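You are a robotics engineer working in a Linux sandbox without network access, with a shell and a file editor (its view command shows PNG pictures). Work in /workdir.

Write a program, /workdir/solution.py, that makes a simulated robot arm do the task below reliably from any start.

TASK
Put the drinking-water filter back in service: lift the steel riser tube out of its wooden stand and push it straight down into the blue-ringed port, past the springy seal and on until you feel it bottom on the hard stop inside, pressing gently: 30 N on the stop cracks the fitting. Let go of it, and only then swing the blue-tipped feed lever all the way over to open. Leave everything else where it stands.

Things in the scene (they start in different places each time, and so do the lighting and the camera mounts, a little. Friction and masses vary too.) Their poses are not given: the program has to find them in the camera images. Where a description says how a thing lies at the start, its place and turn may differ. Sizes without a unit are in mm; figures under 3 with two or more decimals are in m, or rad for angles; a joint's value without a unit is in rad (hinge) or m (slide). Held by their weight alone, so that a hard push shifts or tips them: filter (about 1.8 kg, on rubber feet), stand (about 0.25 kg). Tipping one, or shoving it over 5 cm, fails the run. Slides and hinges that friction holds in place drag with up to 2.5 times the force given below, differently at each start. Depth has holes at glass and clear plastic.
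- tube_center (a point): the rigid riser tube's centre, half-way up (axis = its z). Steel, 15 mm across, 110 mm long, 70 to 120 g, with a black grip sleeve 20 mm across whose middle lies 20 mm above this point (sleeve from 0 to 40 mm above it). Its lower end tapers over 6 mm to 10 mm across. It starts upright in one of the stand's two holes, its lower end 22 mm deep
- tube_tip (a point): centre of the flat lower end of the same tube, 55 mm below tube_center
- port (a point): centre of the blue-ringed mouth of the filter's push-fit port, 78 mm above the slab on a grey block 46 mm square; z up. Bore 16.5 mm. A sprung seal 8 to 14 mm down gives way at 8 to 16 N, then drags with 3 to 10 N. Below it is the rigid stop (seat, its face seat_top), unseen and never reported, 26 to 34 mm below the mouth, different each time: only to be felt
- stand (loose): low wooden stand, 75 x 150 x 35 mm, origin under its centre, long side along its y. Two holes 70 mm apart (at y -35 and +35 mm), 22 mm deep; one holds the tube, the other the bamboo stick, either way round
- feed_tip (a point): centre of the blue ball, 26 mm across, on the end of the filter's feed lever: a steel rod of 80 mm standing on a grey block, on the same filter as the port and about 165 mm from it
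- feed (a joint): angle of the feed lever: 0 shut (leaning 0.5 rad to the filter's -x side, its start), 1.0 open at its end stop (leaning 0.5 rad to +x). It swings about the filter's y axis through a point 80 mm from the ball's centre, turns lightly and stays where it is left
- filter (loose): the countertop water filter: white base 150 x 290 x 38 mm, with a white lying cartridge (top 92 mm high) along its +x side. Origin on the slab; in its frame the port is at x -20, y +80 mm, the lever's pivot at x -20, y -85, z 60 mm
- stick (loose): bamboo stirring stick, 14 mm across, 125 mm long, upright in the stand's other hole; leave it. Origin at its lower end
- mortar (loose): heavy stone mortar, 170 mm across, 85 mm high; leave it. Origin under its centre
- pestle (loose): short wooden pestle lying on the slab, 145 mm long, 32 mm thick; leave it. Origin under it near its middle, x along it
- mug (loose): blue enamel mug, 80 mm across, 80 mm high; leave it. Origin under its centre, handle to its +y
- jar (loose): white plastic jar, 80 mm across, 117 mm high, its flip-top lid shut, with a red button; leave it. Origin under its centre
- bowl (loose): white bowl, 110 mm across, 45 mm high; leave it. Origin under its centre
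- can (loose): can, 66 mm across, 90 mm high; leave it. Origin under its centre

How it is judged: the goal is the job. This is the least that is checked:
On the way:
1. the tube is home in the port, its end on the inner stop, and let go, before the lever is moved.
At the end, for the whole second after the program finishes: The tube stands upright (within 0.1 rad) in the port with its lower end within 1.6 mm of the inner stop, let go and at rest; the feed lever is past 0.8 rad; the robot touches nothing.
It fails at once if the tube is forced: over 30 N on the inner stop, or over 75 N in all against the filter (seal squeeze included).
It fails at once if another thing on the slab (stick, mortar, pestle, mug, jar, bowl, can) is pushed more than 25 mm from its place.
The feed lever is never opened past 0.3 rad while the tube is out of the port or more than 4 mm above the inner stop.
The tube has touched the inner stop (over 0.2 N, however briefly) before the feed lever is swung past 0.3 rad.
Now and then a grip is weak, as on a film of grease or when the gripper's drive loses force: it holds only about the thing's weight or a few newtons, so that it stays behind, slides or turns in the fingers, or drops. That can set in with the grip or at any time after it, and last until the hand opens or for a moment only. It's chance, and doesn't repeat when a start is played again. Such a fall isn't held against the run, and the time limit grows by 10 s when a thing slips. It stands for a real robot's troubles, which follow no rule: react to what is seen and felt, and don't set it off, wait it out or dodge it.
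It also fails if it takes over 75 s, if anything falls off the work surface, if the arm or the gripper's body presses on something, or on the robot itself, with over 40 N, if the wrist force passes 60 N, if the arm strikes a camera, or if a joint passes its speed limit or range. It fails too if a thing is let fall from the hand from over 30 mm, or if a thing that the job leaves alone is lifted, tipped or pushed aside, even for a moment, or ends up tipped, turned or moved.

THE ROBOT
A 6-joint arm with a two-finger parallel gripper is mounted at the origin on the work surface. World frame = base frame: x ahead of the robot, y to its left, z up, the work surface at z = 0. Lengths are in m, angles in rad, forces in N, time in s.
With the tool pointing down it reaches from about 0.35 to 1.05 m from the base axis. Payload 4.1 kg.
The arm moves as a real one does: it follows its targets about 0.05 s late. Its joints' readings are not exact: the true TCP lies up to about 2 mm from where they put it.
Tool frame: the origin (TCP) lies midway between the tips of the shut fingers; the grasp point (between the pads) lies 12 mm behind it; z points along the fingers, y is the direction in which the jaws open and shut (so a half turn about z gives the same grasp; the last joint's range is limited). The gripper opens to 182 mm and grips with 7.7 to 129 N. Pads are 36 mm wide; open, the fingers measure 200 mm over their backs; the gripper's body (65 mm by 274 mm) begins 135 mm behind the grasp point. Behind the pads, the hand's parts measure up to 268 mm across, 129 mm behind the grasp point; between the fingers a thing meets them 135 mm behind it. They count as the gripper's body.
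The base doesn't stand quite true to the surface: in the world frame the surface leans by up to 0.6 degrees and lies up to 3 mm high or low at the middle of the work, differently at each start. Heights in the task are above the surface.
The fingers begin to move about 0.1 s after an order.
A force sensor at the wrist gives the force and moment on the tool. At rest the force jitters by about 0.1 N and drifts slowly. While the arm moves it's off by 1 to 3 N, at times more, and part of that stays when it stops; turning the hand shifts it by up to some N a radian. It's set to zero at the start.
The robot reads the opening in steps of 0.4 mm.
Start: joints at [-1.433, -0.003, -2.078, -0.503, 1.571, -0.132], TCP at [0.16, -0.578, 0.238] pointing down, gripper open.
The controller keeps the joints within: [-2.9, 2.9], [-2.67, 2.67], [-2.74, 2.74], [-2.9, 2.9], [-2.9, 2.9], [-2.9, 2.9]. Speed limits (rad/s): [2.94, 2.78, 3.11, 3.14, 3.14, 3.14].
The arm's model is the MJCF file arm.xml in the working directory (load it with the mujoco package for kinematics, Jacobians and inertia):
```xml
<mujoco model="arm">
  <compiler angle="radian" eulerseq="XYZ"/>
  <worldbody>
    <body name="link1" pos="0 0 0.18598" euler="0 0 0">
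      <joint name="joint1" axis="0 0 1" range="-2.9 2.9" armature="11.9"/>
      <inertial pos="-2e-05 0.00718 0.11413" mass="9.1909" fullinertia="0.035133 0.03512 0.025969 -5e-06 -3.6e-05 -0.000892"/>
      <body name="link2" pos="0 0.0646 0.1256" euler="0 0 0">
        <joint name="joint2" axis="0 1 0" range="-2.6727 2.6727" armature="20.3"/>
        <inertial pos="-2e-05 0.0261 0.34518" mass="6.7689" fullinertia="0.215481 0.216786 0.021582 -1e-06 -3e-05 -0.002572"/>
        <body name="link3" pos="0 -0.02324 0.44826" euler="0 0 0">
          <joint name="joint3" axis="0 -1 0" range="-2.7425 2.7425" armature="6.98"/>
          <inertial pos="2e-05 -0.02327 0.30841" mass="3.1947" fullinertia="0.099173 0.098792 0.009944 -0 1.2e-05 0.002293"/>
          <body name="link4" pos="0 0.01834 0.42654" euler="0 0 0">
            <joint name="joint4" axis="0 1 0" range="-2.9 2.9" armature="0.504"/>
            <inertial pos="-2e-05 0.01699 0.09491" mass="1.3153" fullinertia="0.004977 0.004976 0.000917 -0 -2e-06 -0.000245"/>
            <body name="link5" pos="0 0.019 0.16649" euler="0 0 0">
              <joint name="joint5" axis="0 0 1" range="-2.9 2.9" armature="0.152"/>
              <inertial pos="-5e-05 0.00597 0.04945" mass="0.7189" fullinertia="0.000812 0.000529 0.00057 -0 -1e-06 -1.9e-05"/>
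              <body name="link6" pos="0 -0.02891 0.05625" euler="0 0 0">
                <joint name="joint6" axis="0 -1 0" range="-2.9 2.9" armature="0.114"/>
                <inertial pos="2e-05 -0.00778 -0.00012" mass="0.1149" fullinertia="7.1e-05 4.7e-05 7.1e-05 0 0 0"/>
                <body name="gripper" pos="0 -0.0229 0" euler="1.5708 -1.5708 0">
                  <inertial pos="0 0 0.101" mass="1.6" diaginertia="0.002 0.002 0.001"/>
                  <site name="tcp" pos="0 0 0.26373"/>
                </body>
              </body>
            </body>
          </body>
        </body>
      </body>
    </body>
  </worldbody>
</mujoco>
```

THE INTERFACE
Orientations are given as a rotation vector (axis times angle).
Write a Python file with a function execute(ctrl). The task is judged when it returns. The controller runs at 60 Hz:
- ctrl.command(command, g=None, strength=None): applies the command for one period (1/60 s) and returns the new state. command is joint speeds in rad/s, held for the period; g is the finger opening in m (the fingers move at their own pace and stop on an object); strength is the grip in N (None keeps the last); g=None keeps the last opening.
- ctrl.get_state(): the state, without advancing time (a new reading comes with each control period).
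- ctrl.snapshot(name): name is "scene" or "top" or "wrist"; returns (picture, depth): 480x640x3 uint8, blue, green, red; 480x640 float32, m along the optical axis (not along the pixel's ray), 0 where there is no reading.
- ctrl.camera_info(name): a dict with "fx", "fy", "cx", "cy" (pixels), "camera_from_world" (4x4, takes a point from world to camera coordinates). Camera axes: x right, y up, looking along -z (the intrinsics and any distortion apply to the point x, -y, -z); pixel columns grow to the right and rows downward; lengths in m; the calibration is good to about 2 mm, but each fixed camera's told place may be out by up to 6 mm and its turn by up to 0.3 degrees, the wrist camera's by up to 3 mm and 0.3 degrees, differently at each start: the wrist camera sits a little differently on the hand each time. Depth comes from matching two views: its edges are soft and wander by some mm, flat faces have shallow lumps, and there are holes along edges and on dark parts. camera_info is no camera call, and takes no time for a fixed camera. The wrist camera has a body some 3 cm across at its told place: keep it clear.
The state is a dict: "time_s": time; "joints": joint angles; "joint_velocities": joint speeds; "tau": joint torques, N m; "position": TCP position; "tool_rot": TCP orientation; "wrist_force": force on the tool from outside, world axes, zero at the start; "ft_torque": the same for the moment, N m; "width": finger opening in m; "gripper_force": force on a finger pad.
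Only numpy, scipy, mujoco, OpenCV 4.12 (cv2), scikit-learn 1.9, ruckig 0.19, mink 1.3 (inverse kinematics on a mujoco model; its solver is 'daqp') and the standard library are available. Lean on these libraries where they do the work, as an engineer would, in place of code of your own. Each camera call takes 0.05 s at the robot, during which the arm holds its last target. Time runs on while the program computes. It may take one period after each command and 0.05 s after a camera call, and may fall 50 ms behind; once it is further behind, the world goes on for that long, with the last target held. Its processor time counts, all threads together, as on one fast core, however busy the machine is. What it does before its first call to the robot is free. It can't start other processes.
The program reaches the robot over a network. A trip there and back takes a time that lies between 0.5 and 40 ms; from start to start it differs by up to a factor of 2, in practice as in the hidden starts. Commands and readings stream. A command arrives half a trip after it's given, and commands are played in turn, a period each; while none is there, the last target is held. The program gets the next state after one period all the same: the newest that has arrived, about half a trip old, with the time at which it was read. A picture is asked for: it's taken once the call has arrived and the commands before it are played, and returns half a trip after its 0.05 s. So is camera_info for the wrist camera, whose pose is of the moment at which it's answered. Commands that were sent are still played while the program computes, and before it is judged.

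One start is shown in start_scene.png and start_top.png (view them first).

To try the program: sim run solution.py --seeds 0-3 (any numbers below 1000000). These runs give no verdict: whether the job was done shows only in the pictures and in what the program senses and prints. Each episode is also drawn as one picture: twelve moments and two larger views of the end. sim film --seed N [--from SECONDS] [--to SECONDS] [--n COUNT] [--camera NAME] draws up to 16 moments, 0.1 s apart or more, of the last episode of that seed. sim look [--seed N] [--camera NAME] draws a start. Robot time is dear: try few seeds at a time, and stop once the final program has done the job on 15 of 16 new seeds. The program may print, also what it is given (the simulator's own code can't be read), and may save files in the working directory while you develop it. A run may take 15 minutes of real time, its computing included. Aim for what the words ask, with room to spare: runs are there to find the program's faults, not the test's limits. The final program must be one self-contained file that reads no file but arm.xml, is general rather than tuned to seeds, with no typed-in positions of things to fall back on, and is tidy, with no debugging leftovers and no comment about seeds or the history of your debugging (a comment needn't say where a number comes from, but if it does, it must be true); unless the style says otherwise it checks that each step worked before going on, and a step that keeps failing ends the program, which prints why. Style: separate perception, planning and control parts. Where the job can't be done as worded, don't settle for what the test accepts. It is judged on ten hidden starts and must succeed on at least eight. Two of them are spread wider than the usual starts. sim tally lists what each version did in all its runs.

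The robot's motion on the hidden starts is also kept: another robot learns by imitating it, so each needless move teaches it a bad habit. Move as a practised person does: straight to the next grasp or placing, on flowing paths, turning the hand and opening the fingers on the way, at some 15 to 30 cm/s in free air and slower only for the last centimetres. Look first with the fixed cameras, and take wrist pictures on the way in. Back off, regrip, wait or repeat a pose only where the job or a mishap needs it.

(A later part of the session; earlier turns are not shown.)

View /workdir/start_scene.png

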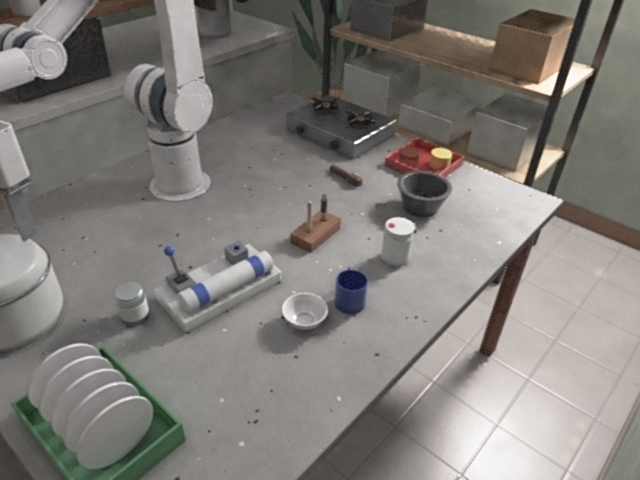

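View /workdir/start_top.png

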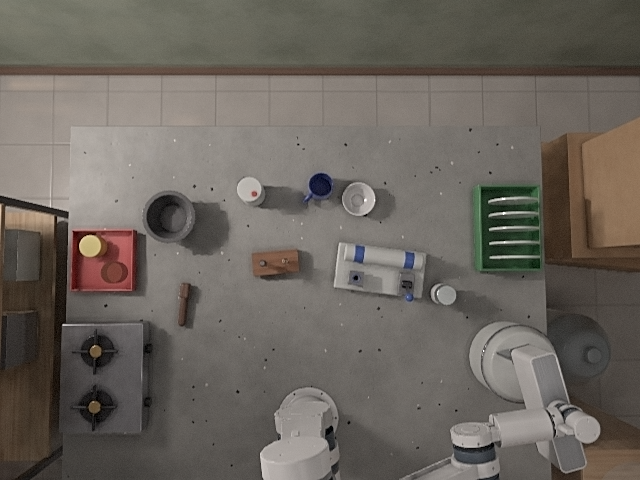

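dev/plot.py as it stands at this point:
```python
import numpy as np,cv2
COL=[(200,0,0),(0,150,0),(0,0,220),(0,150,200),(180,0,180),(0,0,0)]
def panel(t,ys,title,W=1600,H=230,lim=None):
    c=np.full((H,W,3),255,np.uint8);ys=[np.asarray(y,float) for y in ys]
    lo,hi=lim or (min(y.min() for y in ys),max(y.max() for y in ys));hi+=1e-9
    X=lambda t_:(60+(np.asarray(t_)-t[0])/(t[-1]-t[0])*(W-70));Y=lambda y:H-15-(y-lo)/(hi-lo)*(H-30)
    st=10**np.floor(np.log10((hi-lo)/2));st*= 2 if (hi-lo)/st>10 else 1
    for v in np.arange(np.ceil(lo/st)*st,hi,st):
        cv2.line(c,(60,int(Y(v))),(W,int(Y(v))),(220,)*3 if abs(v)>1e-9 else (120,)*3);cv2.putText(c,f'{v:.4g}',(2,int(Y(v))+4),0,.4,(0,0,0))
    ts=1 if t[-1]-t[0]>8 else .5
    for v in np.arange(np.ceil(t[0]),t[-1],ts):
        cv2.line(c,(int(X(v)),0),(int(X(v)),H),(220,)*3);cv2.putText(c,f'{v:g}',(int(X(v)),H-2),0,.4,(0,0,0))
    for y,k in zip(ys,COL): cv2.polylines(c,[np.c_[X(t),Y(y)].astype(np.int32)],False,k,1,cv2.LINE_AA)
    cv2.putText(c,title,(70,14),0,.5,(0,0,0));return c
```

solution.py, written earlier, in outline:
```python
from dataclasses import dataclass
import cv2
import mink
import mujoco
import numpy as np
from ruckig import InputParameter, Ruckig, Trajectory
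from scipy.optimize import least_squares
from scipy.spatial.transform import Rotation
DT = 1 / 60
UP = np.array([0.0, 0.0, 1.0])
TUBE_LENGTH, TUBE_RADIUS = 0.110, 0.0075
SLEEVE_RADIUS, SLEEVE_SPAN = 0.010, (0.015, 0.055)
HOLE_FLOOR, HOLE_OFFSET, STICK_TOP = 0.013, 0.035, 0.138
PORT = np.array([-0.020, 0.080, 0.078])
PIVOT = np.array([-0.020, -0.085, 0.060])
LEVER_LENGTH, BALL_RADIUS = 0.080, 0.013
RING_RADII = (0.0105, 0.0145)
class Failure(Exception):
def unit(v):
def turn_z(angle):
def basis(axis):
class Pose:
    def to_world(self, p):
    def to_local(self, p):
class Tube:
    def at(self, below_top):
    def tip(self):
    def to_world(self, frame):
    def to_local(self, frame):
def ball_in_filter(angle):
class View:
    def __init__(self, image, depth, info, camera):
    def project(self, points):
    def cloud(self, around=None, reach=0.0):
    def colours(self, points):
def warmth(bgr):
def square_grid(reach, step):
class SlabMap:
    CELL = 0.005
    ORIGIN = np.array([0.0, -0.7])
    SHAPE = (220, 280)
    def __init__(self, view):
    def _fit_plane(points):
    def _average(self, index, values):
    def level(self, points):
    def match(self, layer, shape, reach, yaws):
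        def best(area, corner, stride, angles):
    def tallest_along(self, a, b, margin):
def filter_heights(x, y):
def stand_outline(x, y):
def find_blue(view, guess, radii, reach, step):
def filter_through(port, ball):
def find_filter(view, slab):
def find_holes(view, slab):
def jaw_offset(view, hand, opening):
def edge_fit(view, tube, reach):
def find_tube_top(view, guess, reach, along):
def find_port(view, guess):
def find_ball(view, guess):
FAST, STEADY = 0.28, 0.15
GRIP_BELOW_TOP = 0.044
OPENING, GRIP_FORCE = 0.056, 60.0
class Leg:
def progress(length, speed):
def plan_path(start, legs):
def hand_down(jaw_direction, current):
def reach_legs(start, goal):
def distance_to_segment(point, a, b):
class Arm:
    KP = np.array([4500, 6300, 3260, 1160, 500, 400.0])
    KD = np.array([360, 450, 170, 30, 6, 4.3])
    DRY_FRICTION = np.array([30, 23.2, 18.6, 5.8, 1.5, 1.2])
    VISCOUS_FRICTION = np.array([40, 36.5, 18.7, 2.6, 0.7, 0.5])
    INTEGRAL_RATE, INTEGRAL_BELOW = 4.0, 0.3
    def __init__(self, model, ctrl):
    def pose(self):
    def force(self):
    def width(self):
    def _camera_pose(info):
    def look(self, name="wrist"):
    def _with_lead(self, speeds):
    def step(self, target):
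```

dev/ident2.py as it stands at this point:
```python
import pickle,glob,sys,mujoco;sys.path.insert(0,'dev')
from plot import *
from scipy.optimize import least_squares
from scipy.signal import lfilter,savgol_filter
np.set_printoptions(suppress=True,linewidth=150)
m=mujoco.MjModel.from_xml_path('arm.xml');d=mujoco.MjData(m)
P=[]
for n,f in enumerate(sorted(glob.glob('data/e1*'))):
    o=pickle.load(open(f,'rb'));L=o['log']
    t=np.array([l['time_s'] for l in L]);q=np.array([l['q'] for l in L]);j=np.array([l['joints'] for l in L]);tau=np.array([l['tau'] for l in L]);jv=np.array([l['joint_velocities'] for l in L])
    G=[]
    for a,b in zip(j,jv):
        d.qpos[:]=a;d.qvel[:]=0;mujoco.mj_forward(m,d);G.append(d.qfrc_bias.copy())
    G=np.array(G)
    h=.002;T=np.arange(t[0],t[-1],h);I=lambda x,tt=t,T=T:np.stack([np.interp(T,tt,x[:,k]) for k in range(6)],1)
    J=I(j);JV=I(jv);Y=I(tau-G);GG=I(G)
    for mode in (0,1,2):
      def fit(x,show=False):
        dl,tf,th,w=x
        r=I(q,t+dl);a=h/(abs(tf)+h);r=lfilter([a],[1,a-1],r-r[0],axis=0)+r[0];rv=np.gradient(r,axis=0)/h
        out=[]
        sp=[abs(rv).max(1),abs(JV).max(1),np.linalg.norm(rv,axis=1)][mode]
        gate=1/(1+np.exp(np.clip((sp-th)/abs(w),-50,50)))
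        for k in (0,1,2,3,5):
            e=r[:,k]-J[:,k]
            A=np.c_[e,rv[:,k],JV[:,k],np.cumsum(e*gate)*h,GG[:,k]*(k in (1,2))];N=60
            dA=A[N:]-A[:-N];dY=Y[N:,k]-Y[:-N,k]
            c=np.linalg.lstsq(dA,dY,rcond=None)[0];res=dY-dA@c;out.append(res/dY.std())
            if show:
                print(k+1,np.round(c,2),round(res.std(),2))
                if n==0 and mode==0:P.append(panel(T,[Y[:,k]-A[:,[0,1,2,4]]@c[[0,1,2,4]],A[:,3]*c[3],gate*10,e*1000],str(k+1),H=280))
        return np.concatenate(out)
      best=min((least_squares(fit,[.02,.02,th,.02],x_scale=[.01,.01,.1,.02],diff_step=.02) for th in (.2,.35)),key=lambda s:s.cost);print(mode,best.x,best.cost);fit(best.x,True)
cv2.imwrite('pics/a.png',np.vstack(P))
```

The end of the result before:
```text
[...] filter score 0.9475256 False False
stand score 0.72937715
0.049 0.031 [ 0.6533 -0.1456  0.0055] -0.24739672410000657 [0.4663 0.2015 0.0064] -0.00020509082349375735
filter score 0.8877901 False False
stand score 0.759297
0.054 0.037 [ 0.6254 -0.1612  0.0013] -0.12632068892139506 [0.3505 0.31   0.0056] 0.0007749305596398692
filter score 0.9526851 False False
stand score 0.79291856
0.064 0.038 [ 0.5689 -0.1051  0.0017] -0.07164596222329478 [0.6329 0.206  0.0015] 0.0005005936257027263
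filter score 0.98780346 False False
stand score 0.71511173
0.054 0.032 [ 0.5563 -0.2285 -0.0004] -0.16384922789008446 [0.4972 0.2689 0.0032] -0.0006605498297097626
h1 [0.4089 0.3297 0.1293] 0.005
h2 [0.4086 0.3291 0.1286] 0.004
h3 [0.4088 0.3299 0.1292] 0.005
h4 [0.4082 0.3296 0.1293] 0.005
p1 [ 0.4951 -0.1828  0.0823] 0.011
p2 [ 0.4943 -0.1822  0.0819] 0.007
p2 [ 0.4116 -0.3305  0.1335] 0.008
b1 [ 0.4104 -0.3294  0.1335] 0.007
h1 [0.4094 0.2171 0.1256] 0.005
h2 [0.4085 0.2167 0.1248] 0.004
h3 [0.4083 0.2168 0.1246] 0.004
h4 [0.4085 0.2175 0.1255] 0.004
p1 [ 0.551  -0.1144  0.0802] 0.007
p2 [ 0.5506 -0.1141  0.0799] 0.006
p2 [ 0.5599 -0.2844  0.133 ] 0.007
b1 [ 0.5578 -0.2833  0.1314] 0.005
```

```bash
cd /workdir; cat solution.py dev/rec.py > dev/run.py; sim run dev/run.py --seeds 0-1
cat > dev/pl.py <<'E'
import pickle,sys;sys.path.insert(0,'dev')
from plot import *
o=pickle.load(open(sys.argv[1],'rb'));L=o['log'];a=float(sys.argv[2]) if len(sys.argv)>2 else 0;b=float(sys.argv[3]) if len(sys.argv)>3 else 999
L=[l for l in L if a<=l['time_s']<=b]
g=lambda k:np.array([l[k] for l in L]);t=g('time_s');c=g('cmd');x=g('position')
e=x-np.stack([np.interp(t-.048,t,c[:,k]) for k in range(3)],1)
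sp=np.linalg.norm(np.gradient(x,t,axis=0),axis=1)
cv2.imwrite('pics/a.png',np.vstack([panel(t,e.T*1000,'err mm xyz',lim=(-4,4),H=280),panel(t,g('wrist_force').T,'F',H=380),panel(t,[x[:,2]*1000,sp*1000],'z, speed',H=300),panel(t,[np.minimum(g('width')*1000,60),g('gripper_force')],'width, grip')]))
ims=[]
for s in o['shots']:
    if s['name']!='wrist':continue
    d=s['depth'];z=cv2.applyColorMap(np.clip((d-.15)/.3*255,0,255).astype(np.uint8),cv2.COLORMAP_TURBO);z[d==0]=0
    ims.append(np.vstack([cv2.resize(im[150:315,235:355],None,fx=2.5,fy=2.5,interpolation=i) for im,i in((s['image'],cv2.INTER_CUBIC),(z,cv2.INTER_NEAREST))]))
cv2.imwrite('pics/b.png',np.hstack(ims[1:9]))
E
```

```text
seed 0: ran (18.33 s, 0.19 s of it while the program computed)
  peaks (forces smoothed over 0.04 s; joint_speed as a share of its limit): {'wrist_N': 19.29, 'joint_speed': 0.27}
  printed:
    filter score 0.96408546 False False
    stand score 0.86055267
    off 0.0007664381592833377 tube [0.41109319 0.32975689 0.12905583] [-0.00664433 -0.00662986  0.00395725]
    width 0.019012 59.902105405926704 Tube(top=array([-4.44619076e-05,  2.79066622e-04, -4.38386076e-02]), axis=array([-4.68826367e-04, -3.75976231e-04, -9.99999819e-01]))
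    seen Tube(top=array([ 0.00385191,  0.00050752, -0.04396889]), axis=array([-4.68826367e-04, -3.75976231e-04, -9.99999819e-01]))
    port [ 0.49555861 -0.18303419  0.08204638] [-0.00360741  0.00013582  0.00602295]
    push 0.031015247059584847 [-5.51359489  1.25675639 19.52824902] 18.599859108193222
    seen (Tube(top=array([ 0.00014897, -0.00167495, -0.04391587]), axis=array([-4.68826367e-04, -3.75976231e-04, -9.99999819e-01])), array([ 0.00074733,  0.00060893, -0.03063051]))
    ball [ 0.41120162 -0.3300471   0.13301368] [-7.03995542e-04  6.55672887e-05 -1.23931227e-03]
    lever 0.9992857142857152 [-3.47897406  1.07773261  3.96778795]
    end [0.03825484 0.00034294 0.07005021] 0.9998486174036822
    saved /workdir/data/r218979129.pkl
seed 1: ran (17.17 s, 0.17 s of it while the program computed)
  peaks (forces smoothed over 0.04 s; joint_speed as a share of its limit): {'wrist_N': 18.98, 'joint_speed': 0.24}
  printed:
    filter score 0.95009345 False False
    stand score 0.9110388
    off -0.002268654394144795 tube [0.40637813 0.2162643  0.12478615] [ 0.00920568 -0.00759876 -0.00473184]
    width 0.019012 59.82089661061764 Tube(top=array([-0.00032597,  0.00021563, -0.04382729]), axis=array([-1.33091071e-06, -6.34315729e-04, -9.99999799e-01]))
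    seen Tube(top=array([-0.00093673, -0.00017271, -0.04420445]), axis=array([-1.33091071e-06, -6.34315729e-04, -9.99999799e-01]))
    port [ 0.54847341 -0.11507631  0.07994697] [ 0.0048323  -0.00734231 -0.00067583]
    push 0.02987430551053992 [-4.97464335  2.34309631 19.30659998] 18.873104357496118
    seen (Tube(top=array([-0.00024843, -0.00019258, -0.04491633]), axis=array([-1.33091071e-06, -6.34315729e-04, -9.99999799e-01])), array([-0.00014961, -0.00042323, -0.02873899]))
    ball [ 0.55608247 -0.28382491  0.13187183] [-0.00058884  0.00063017 -0.00028174]
    lever 1.005000000000001 [-4.18215598 -0.48862694  4.69371118]
    end [ 0.03808652 -0.00066165  0.06936715] 1.0021189894260285
    saved /workdir/data/r218977082.pkl
seed 0 drawn, picture: /workdir/pics/film_12_0.png
seed 1 drawn, picture: /workdir/pics/film_12_1.png
2 run
```

```bash
cd /workdir; python dev/pl.py data/r218979129.pkl 3.5
```

View /workdir/pics/a.png

View /workdir/pics/b.png

View /workdir/pics/film_12_0.png

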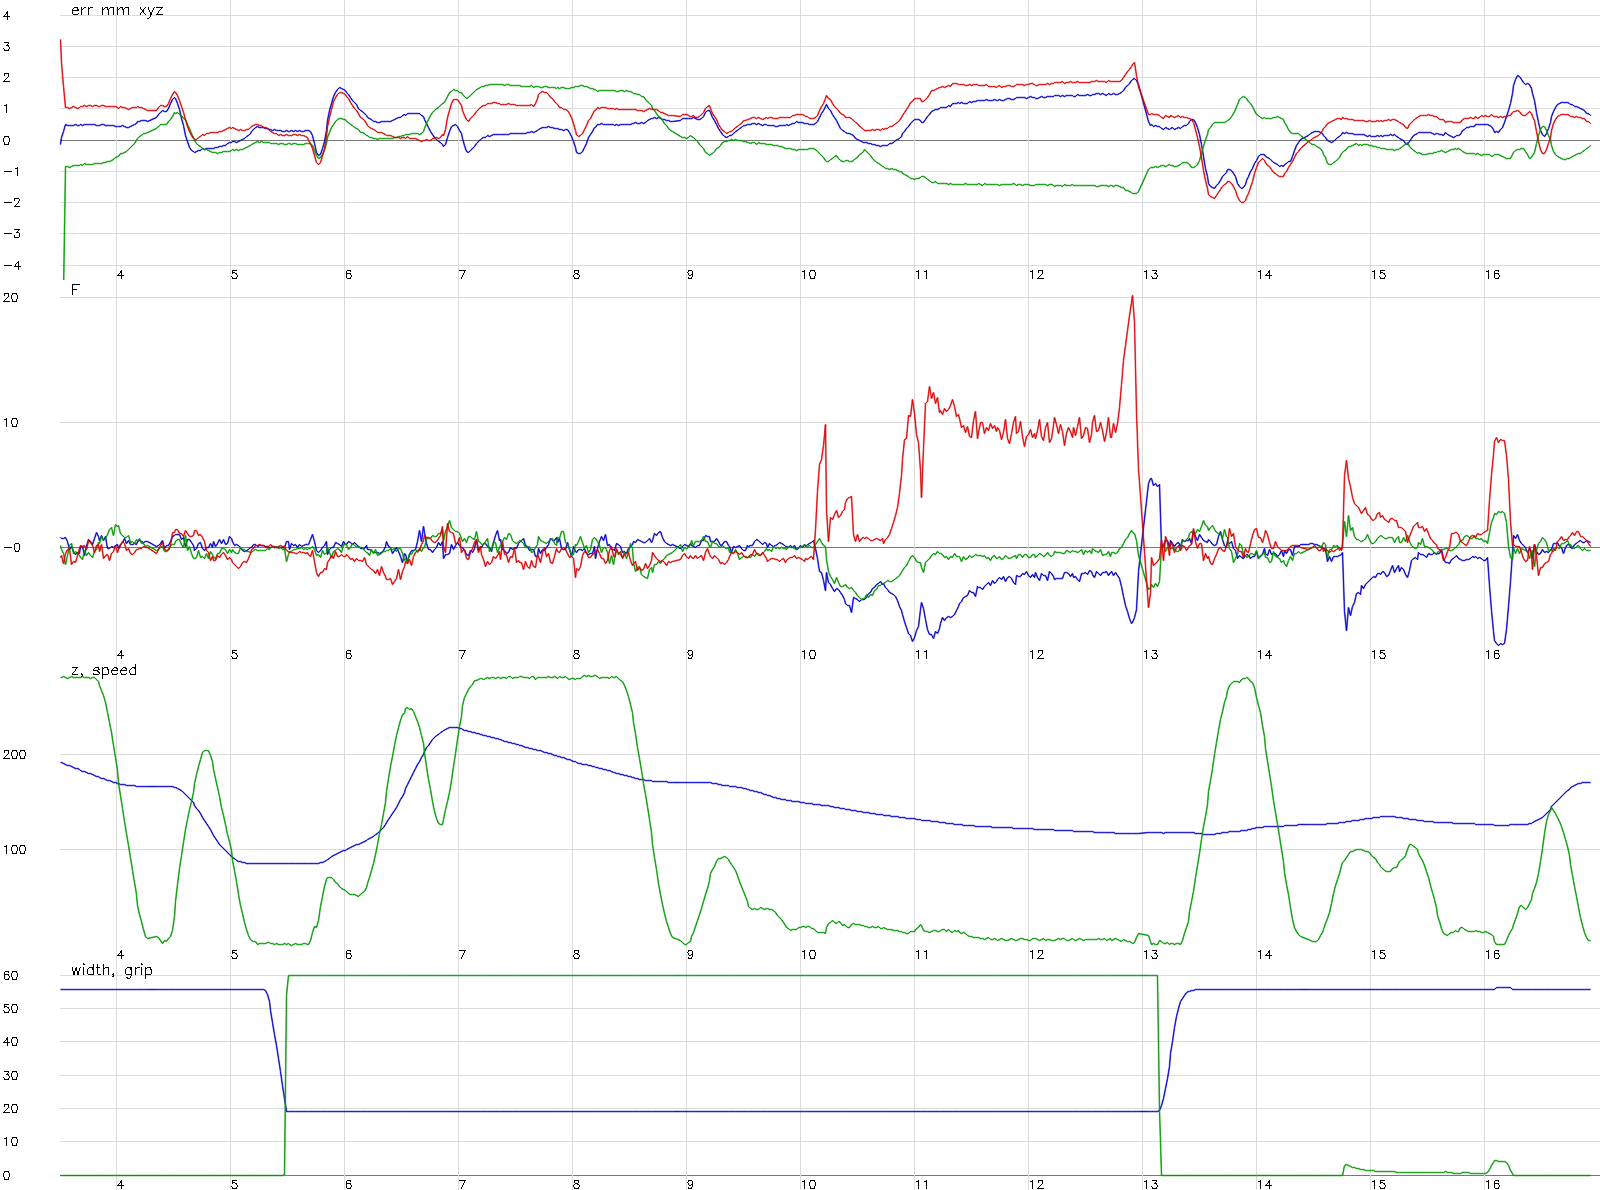

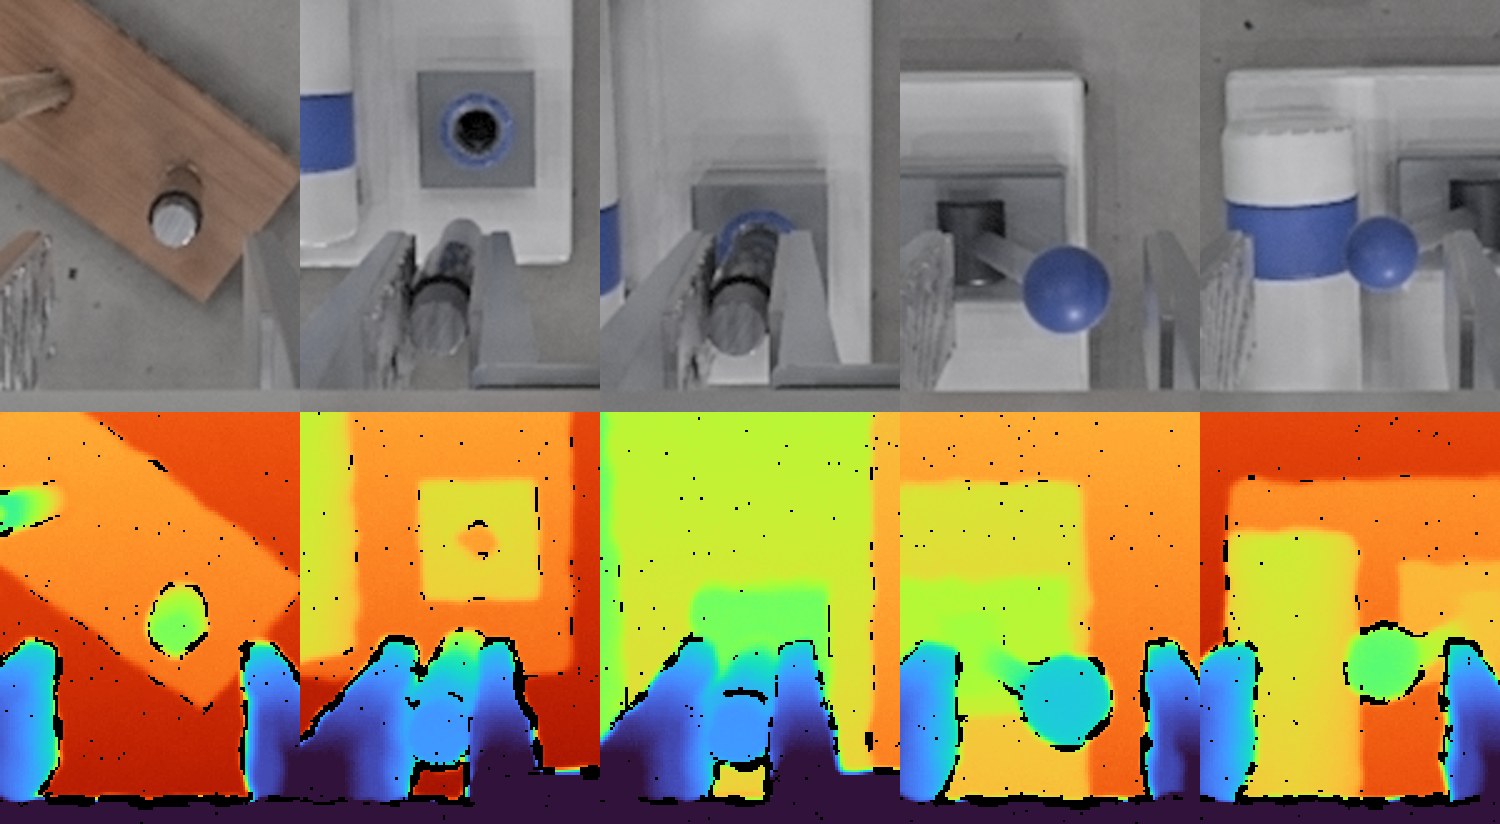

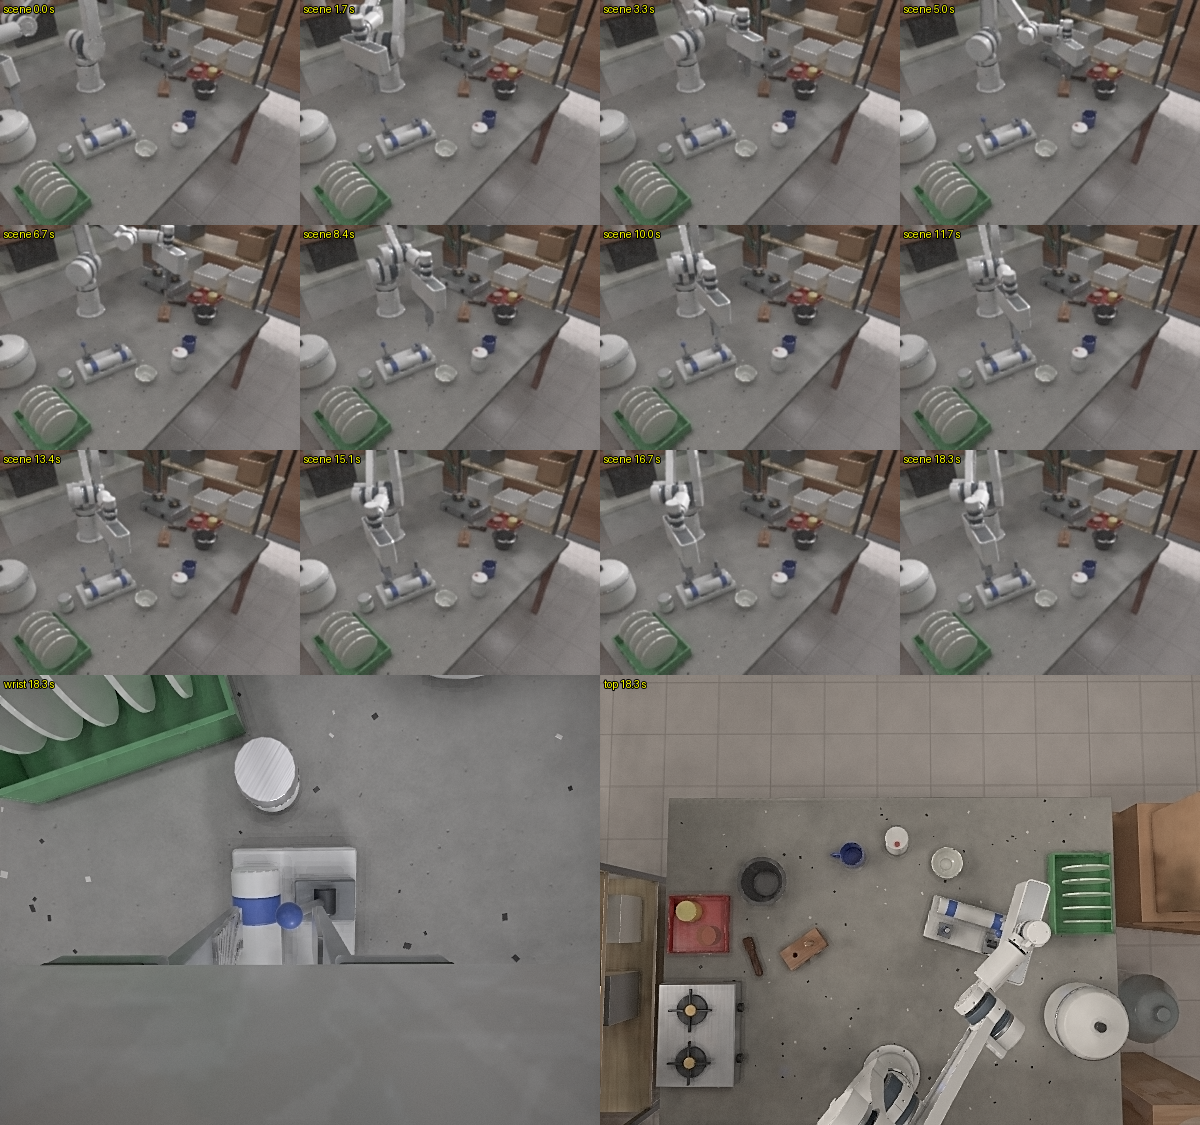

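```bash
cd /workdir; cat > dev/ld.py <<'E'
import sys,pickle,glob,time;sys.path.insert(0,'.');sys.path.insert(0,'dev')
from solution import *
np.set_printoptions(precision=4,suppress=True,linewidth=160)
def load(f):
    o=pickle.load(open(f,'rb'))
    return o['log'],[(View(s['image'],s['depth'],s['info'],Pose(*s['cam'])),Pose(*s['hand']),s) for s in o['shots']]
E
cat > dev/v8.py <<'E'
import sys;sys.path.insert(0,'dev')
from ld import *
rows=[];crops=[]
for f in sorted(glob.glob('data/r*')):
    L,S=load(f)
    for k in (3,4):
        v,h,s=S[k];p=h.to_local(v.cloud()[0])*1000
        c=np.full((300,1500,3),255,np.uint8)
        X=lambda z:int(600+z*10);Y=lambda x:int(180-x*8)
        for z0,z1,r in((-44,-29,7.5),(-29,11,10),(11,60,7.5)):cv2.rectangle(c,(X(z0),Y(r)),(X(z1),Y(-r)),(200,200,200))
        for q in p[(abs(p[:,1])<4)]: cv2.circle(c,(X(q[2]),Y(q[0]+7.5-np.sqrt(56-q[1]**2))),1,(255,0,0),-1)
        rows.append(c);crops.append(cv2.resize(v.image[225:305,260:330],None,fx=5,fy=5,interpolation=cv2.INTER_CUBIC))
cv2.imwrite('pics/a.png',np.vstack(rows+[np.pad(np.hstack(crops),((0,0),(0,100),(0,0)))]))
E
python dev/v8.py
sed -e 's/for mode in (0,1,2)/for mode in (0,)/' -e 's/dl,tf,th,w=x/dl,tf,th,w=x[:4]/' dev/ident2.py > dev/ident3.py
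python - <<'E'
s=open('dev/ident3.py').read()
s=s.replace("A=np.c_[e,rv[:,k],JV[:,k],np.cumsum(e*gate)*h,GG[:,k]*(k in (1,2))];N=60","Ie=Y[:,k]-[4500,6300,3260,1160,0,400][k]*e-[360,450,170,30,0,4.3][k]*(rv[:,k]-JV[:,k]);A=np.c_[e,rv[:,k],JV[:,k],np.cumsum(e*gate)*h,np.cumsum(Ie*gate)*h,np.cumsum(gate)*h];N=60")
s=s.replace("if n==0 and mode==0:P.append(panel(T,[Y[:,k]-A[:,[0,1,2,4]]@c[[0,1,2,4]],A[:,3]*c[3],gate*10,e*1000],str(k+1),H=280))","print('   I range',Ie.min().round(1),Ie.max().round(1))").replace("cv2.imwrite('pics/a.png',np.vstack(P))","")
exec(s)
E
```

View /workdir/pics/a.png

```text
0 [0.0228403  0.02879388 0.29818066 0.00574251] 37.84929694779399
1 [ 4507.32   365.18  -365.99 18523.32    -0.       0.32] 0.67
   I range -38.8 36.4
2 [ 6316.59   455.49  -457.4  25574.46     0.09   -11.82] 0.9
   I range -41.0 36.7
3 [ 3293.7    175.38  -178.01 12990.55     0.       7.7 ] 0.37
   I range -18.0 20.5
4 [1183.08   30.67  -31.79 4747.12    0.06   -1.38] 0.09
   I range -6.9 2.3
6 [ 402.62    4.57   -5.03 1630.6     0.06    0.08] 0.03
   I range -1.3 1.3
0 [ 0.0146733   0.02861237  0.29978881 -0.00261898] 42.03153923193646
1 [ 4521.92   369.77  -370.84 18546.92    -0.      -0.56] 0.7
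   I range -40.6 28.8
2 [ 6281.59   455.88  -457.98 25593.41     0.11   -11.78] 0.91
   I range -41.1 32.9
3 [ 3288.29   175.52  -177.51 12933.16     0.02     8.39] 0.37
   I range -17.1 25.4
4 [1186.61   31.32  -32.63 4681.71    0.07   -1.26] 0.09
   I range -6.7 4.6
6 [ 405.32    4.5    -4.98 1637.5     0.06   -0.03] 0.03
   I range -1.4 1.3
```

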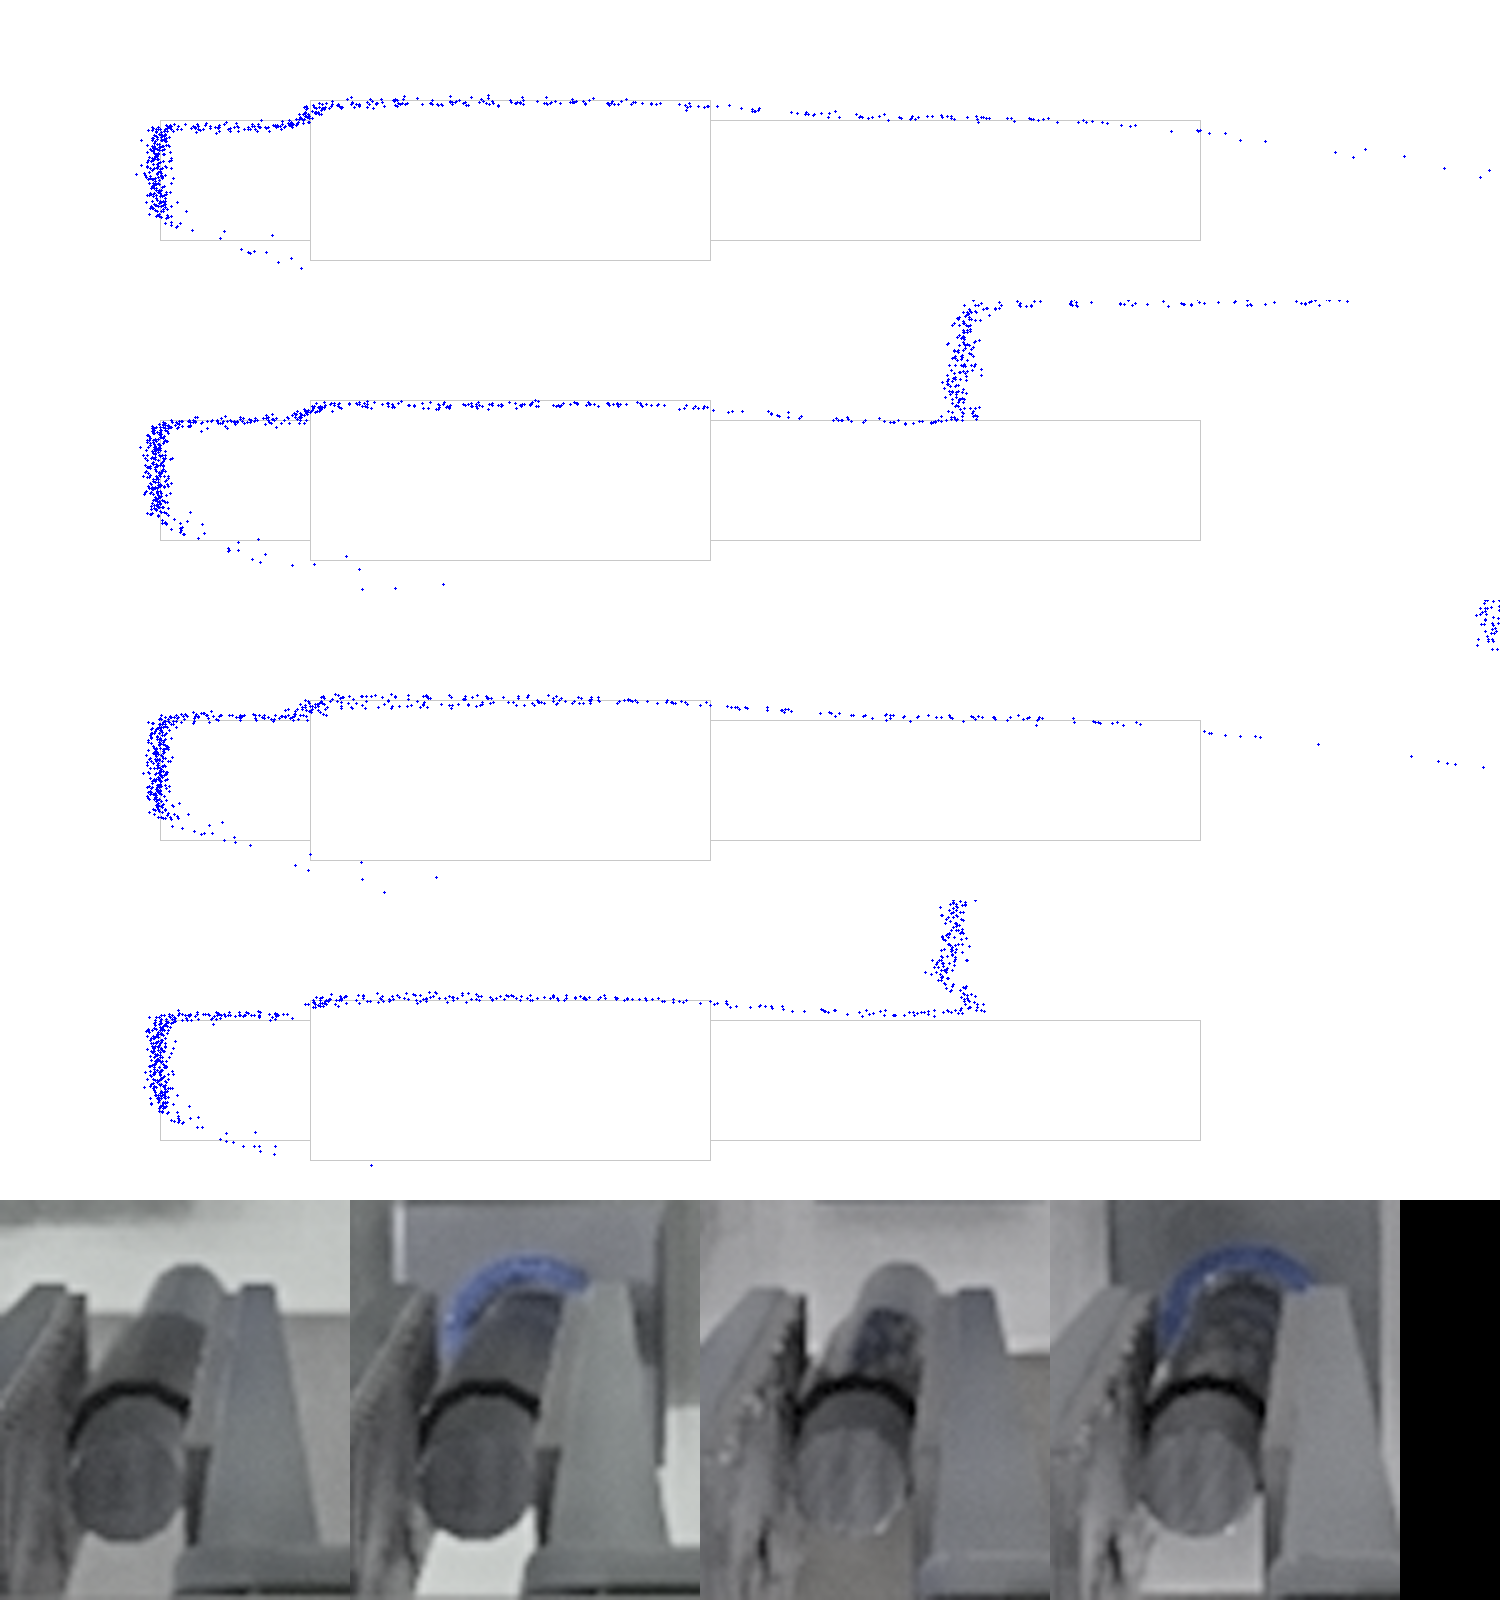

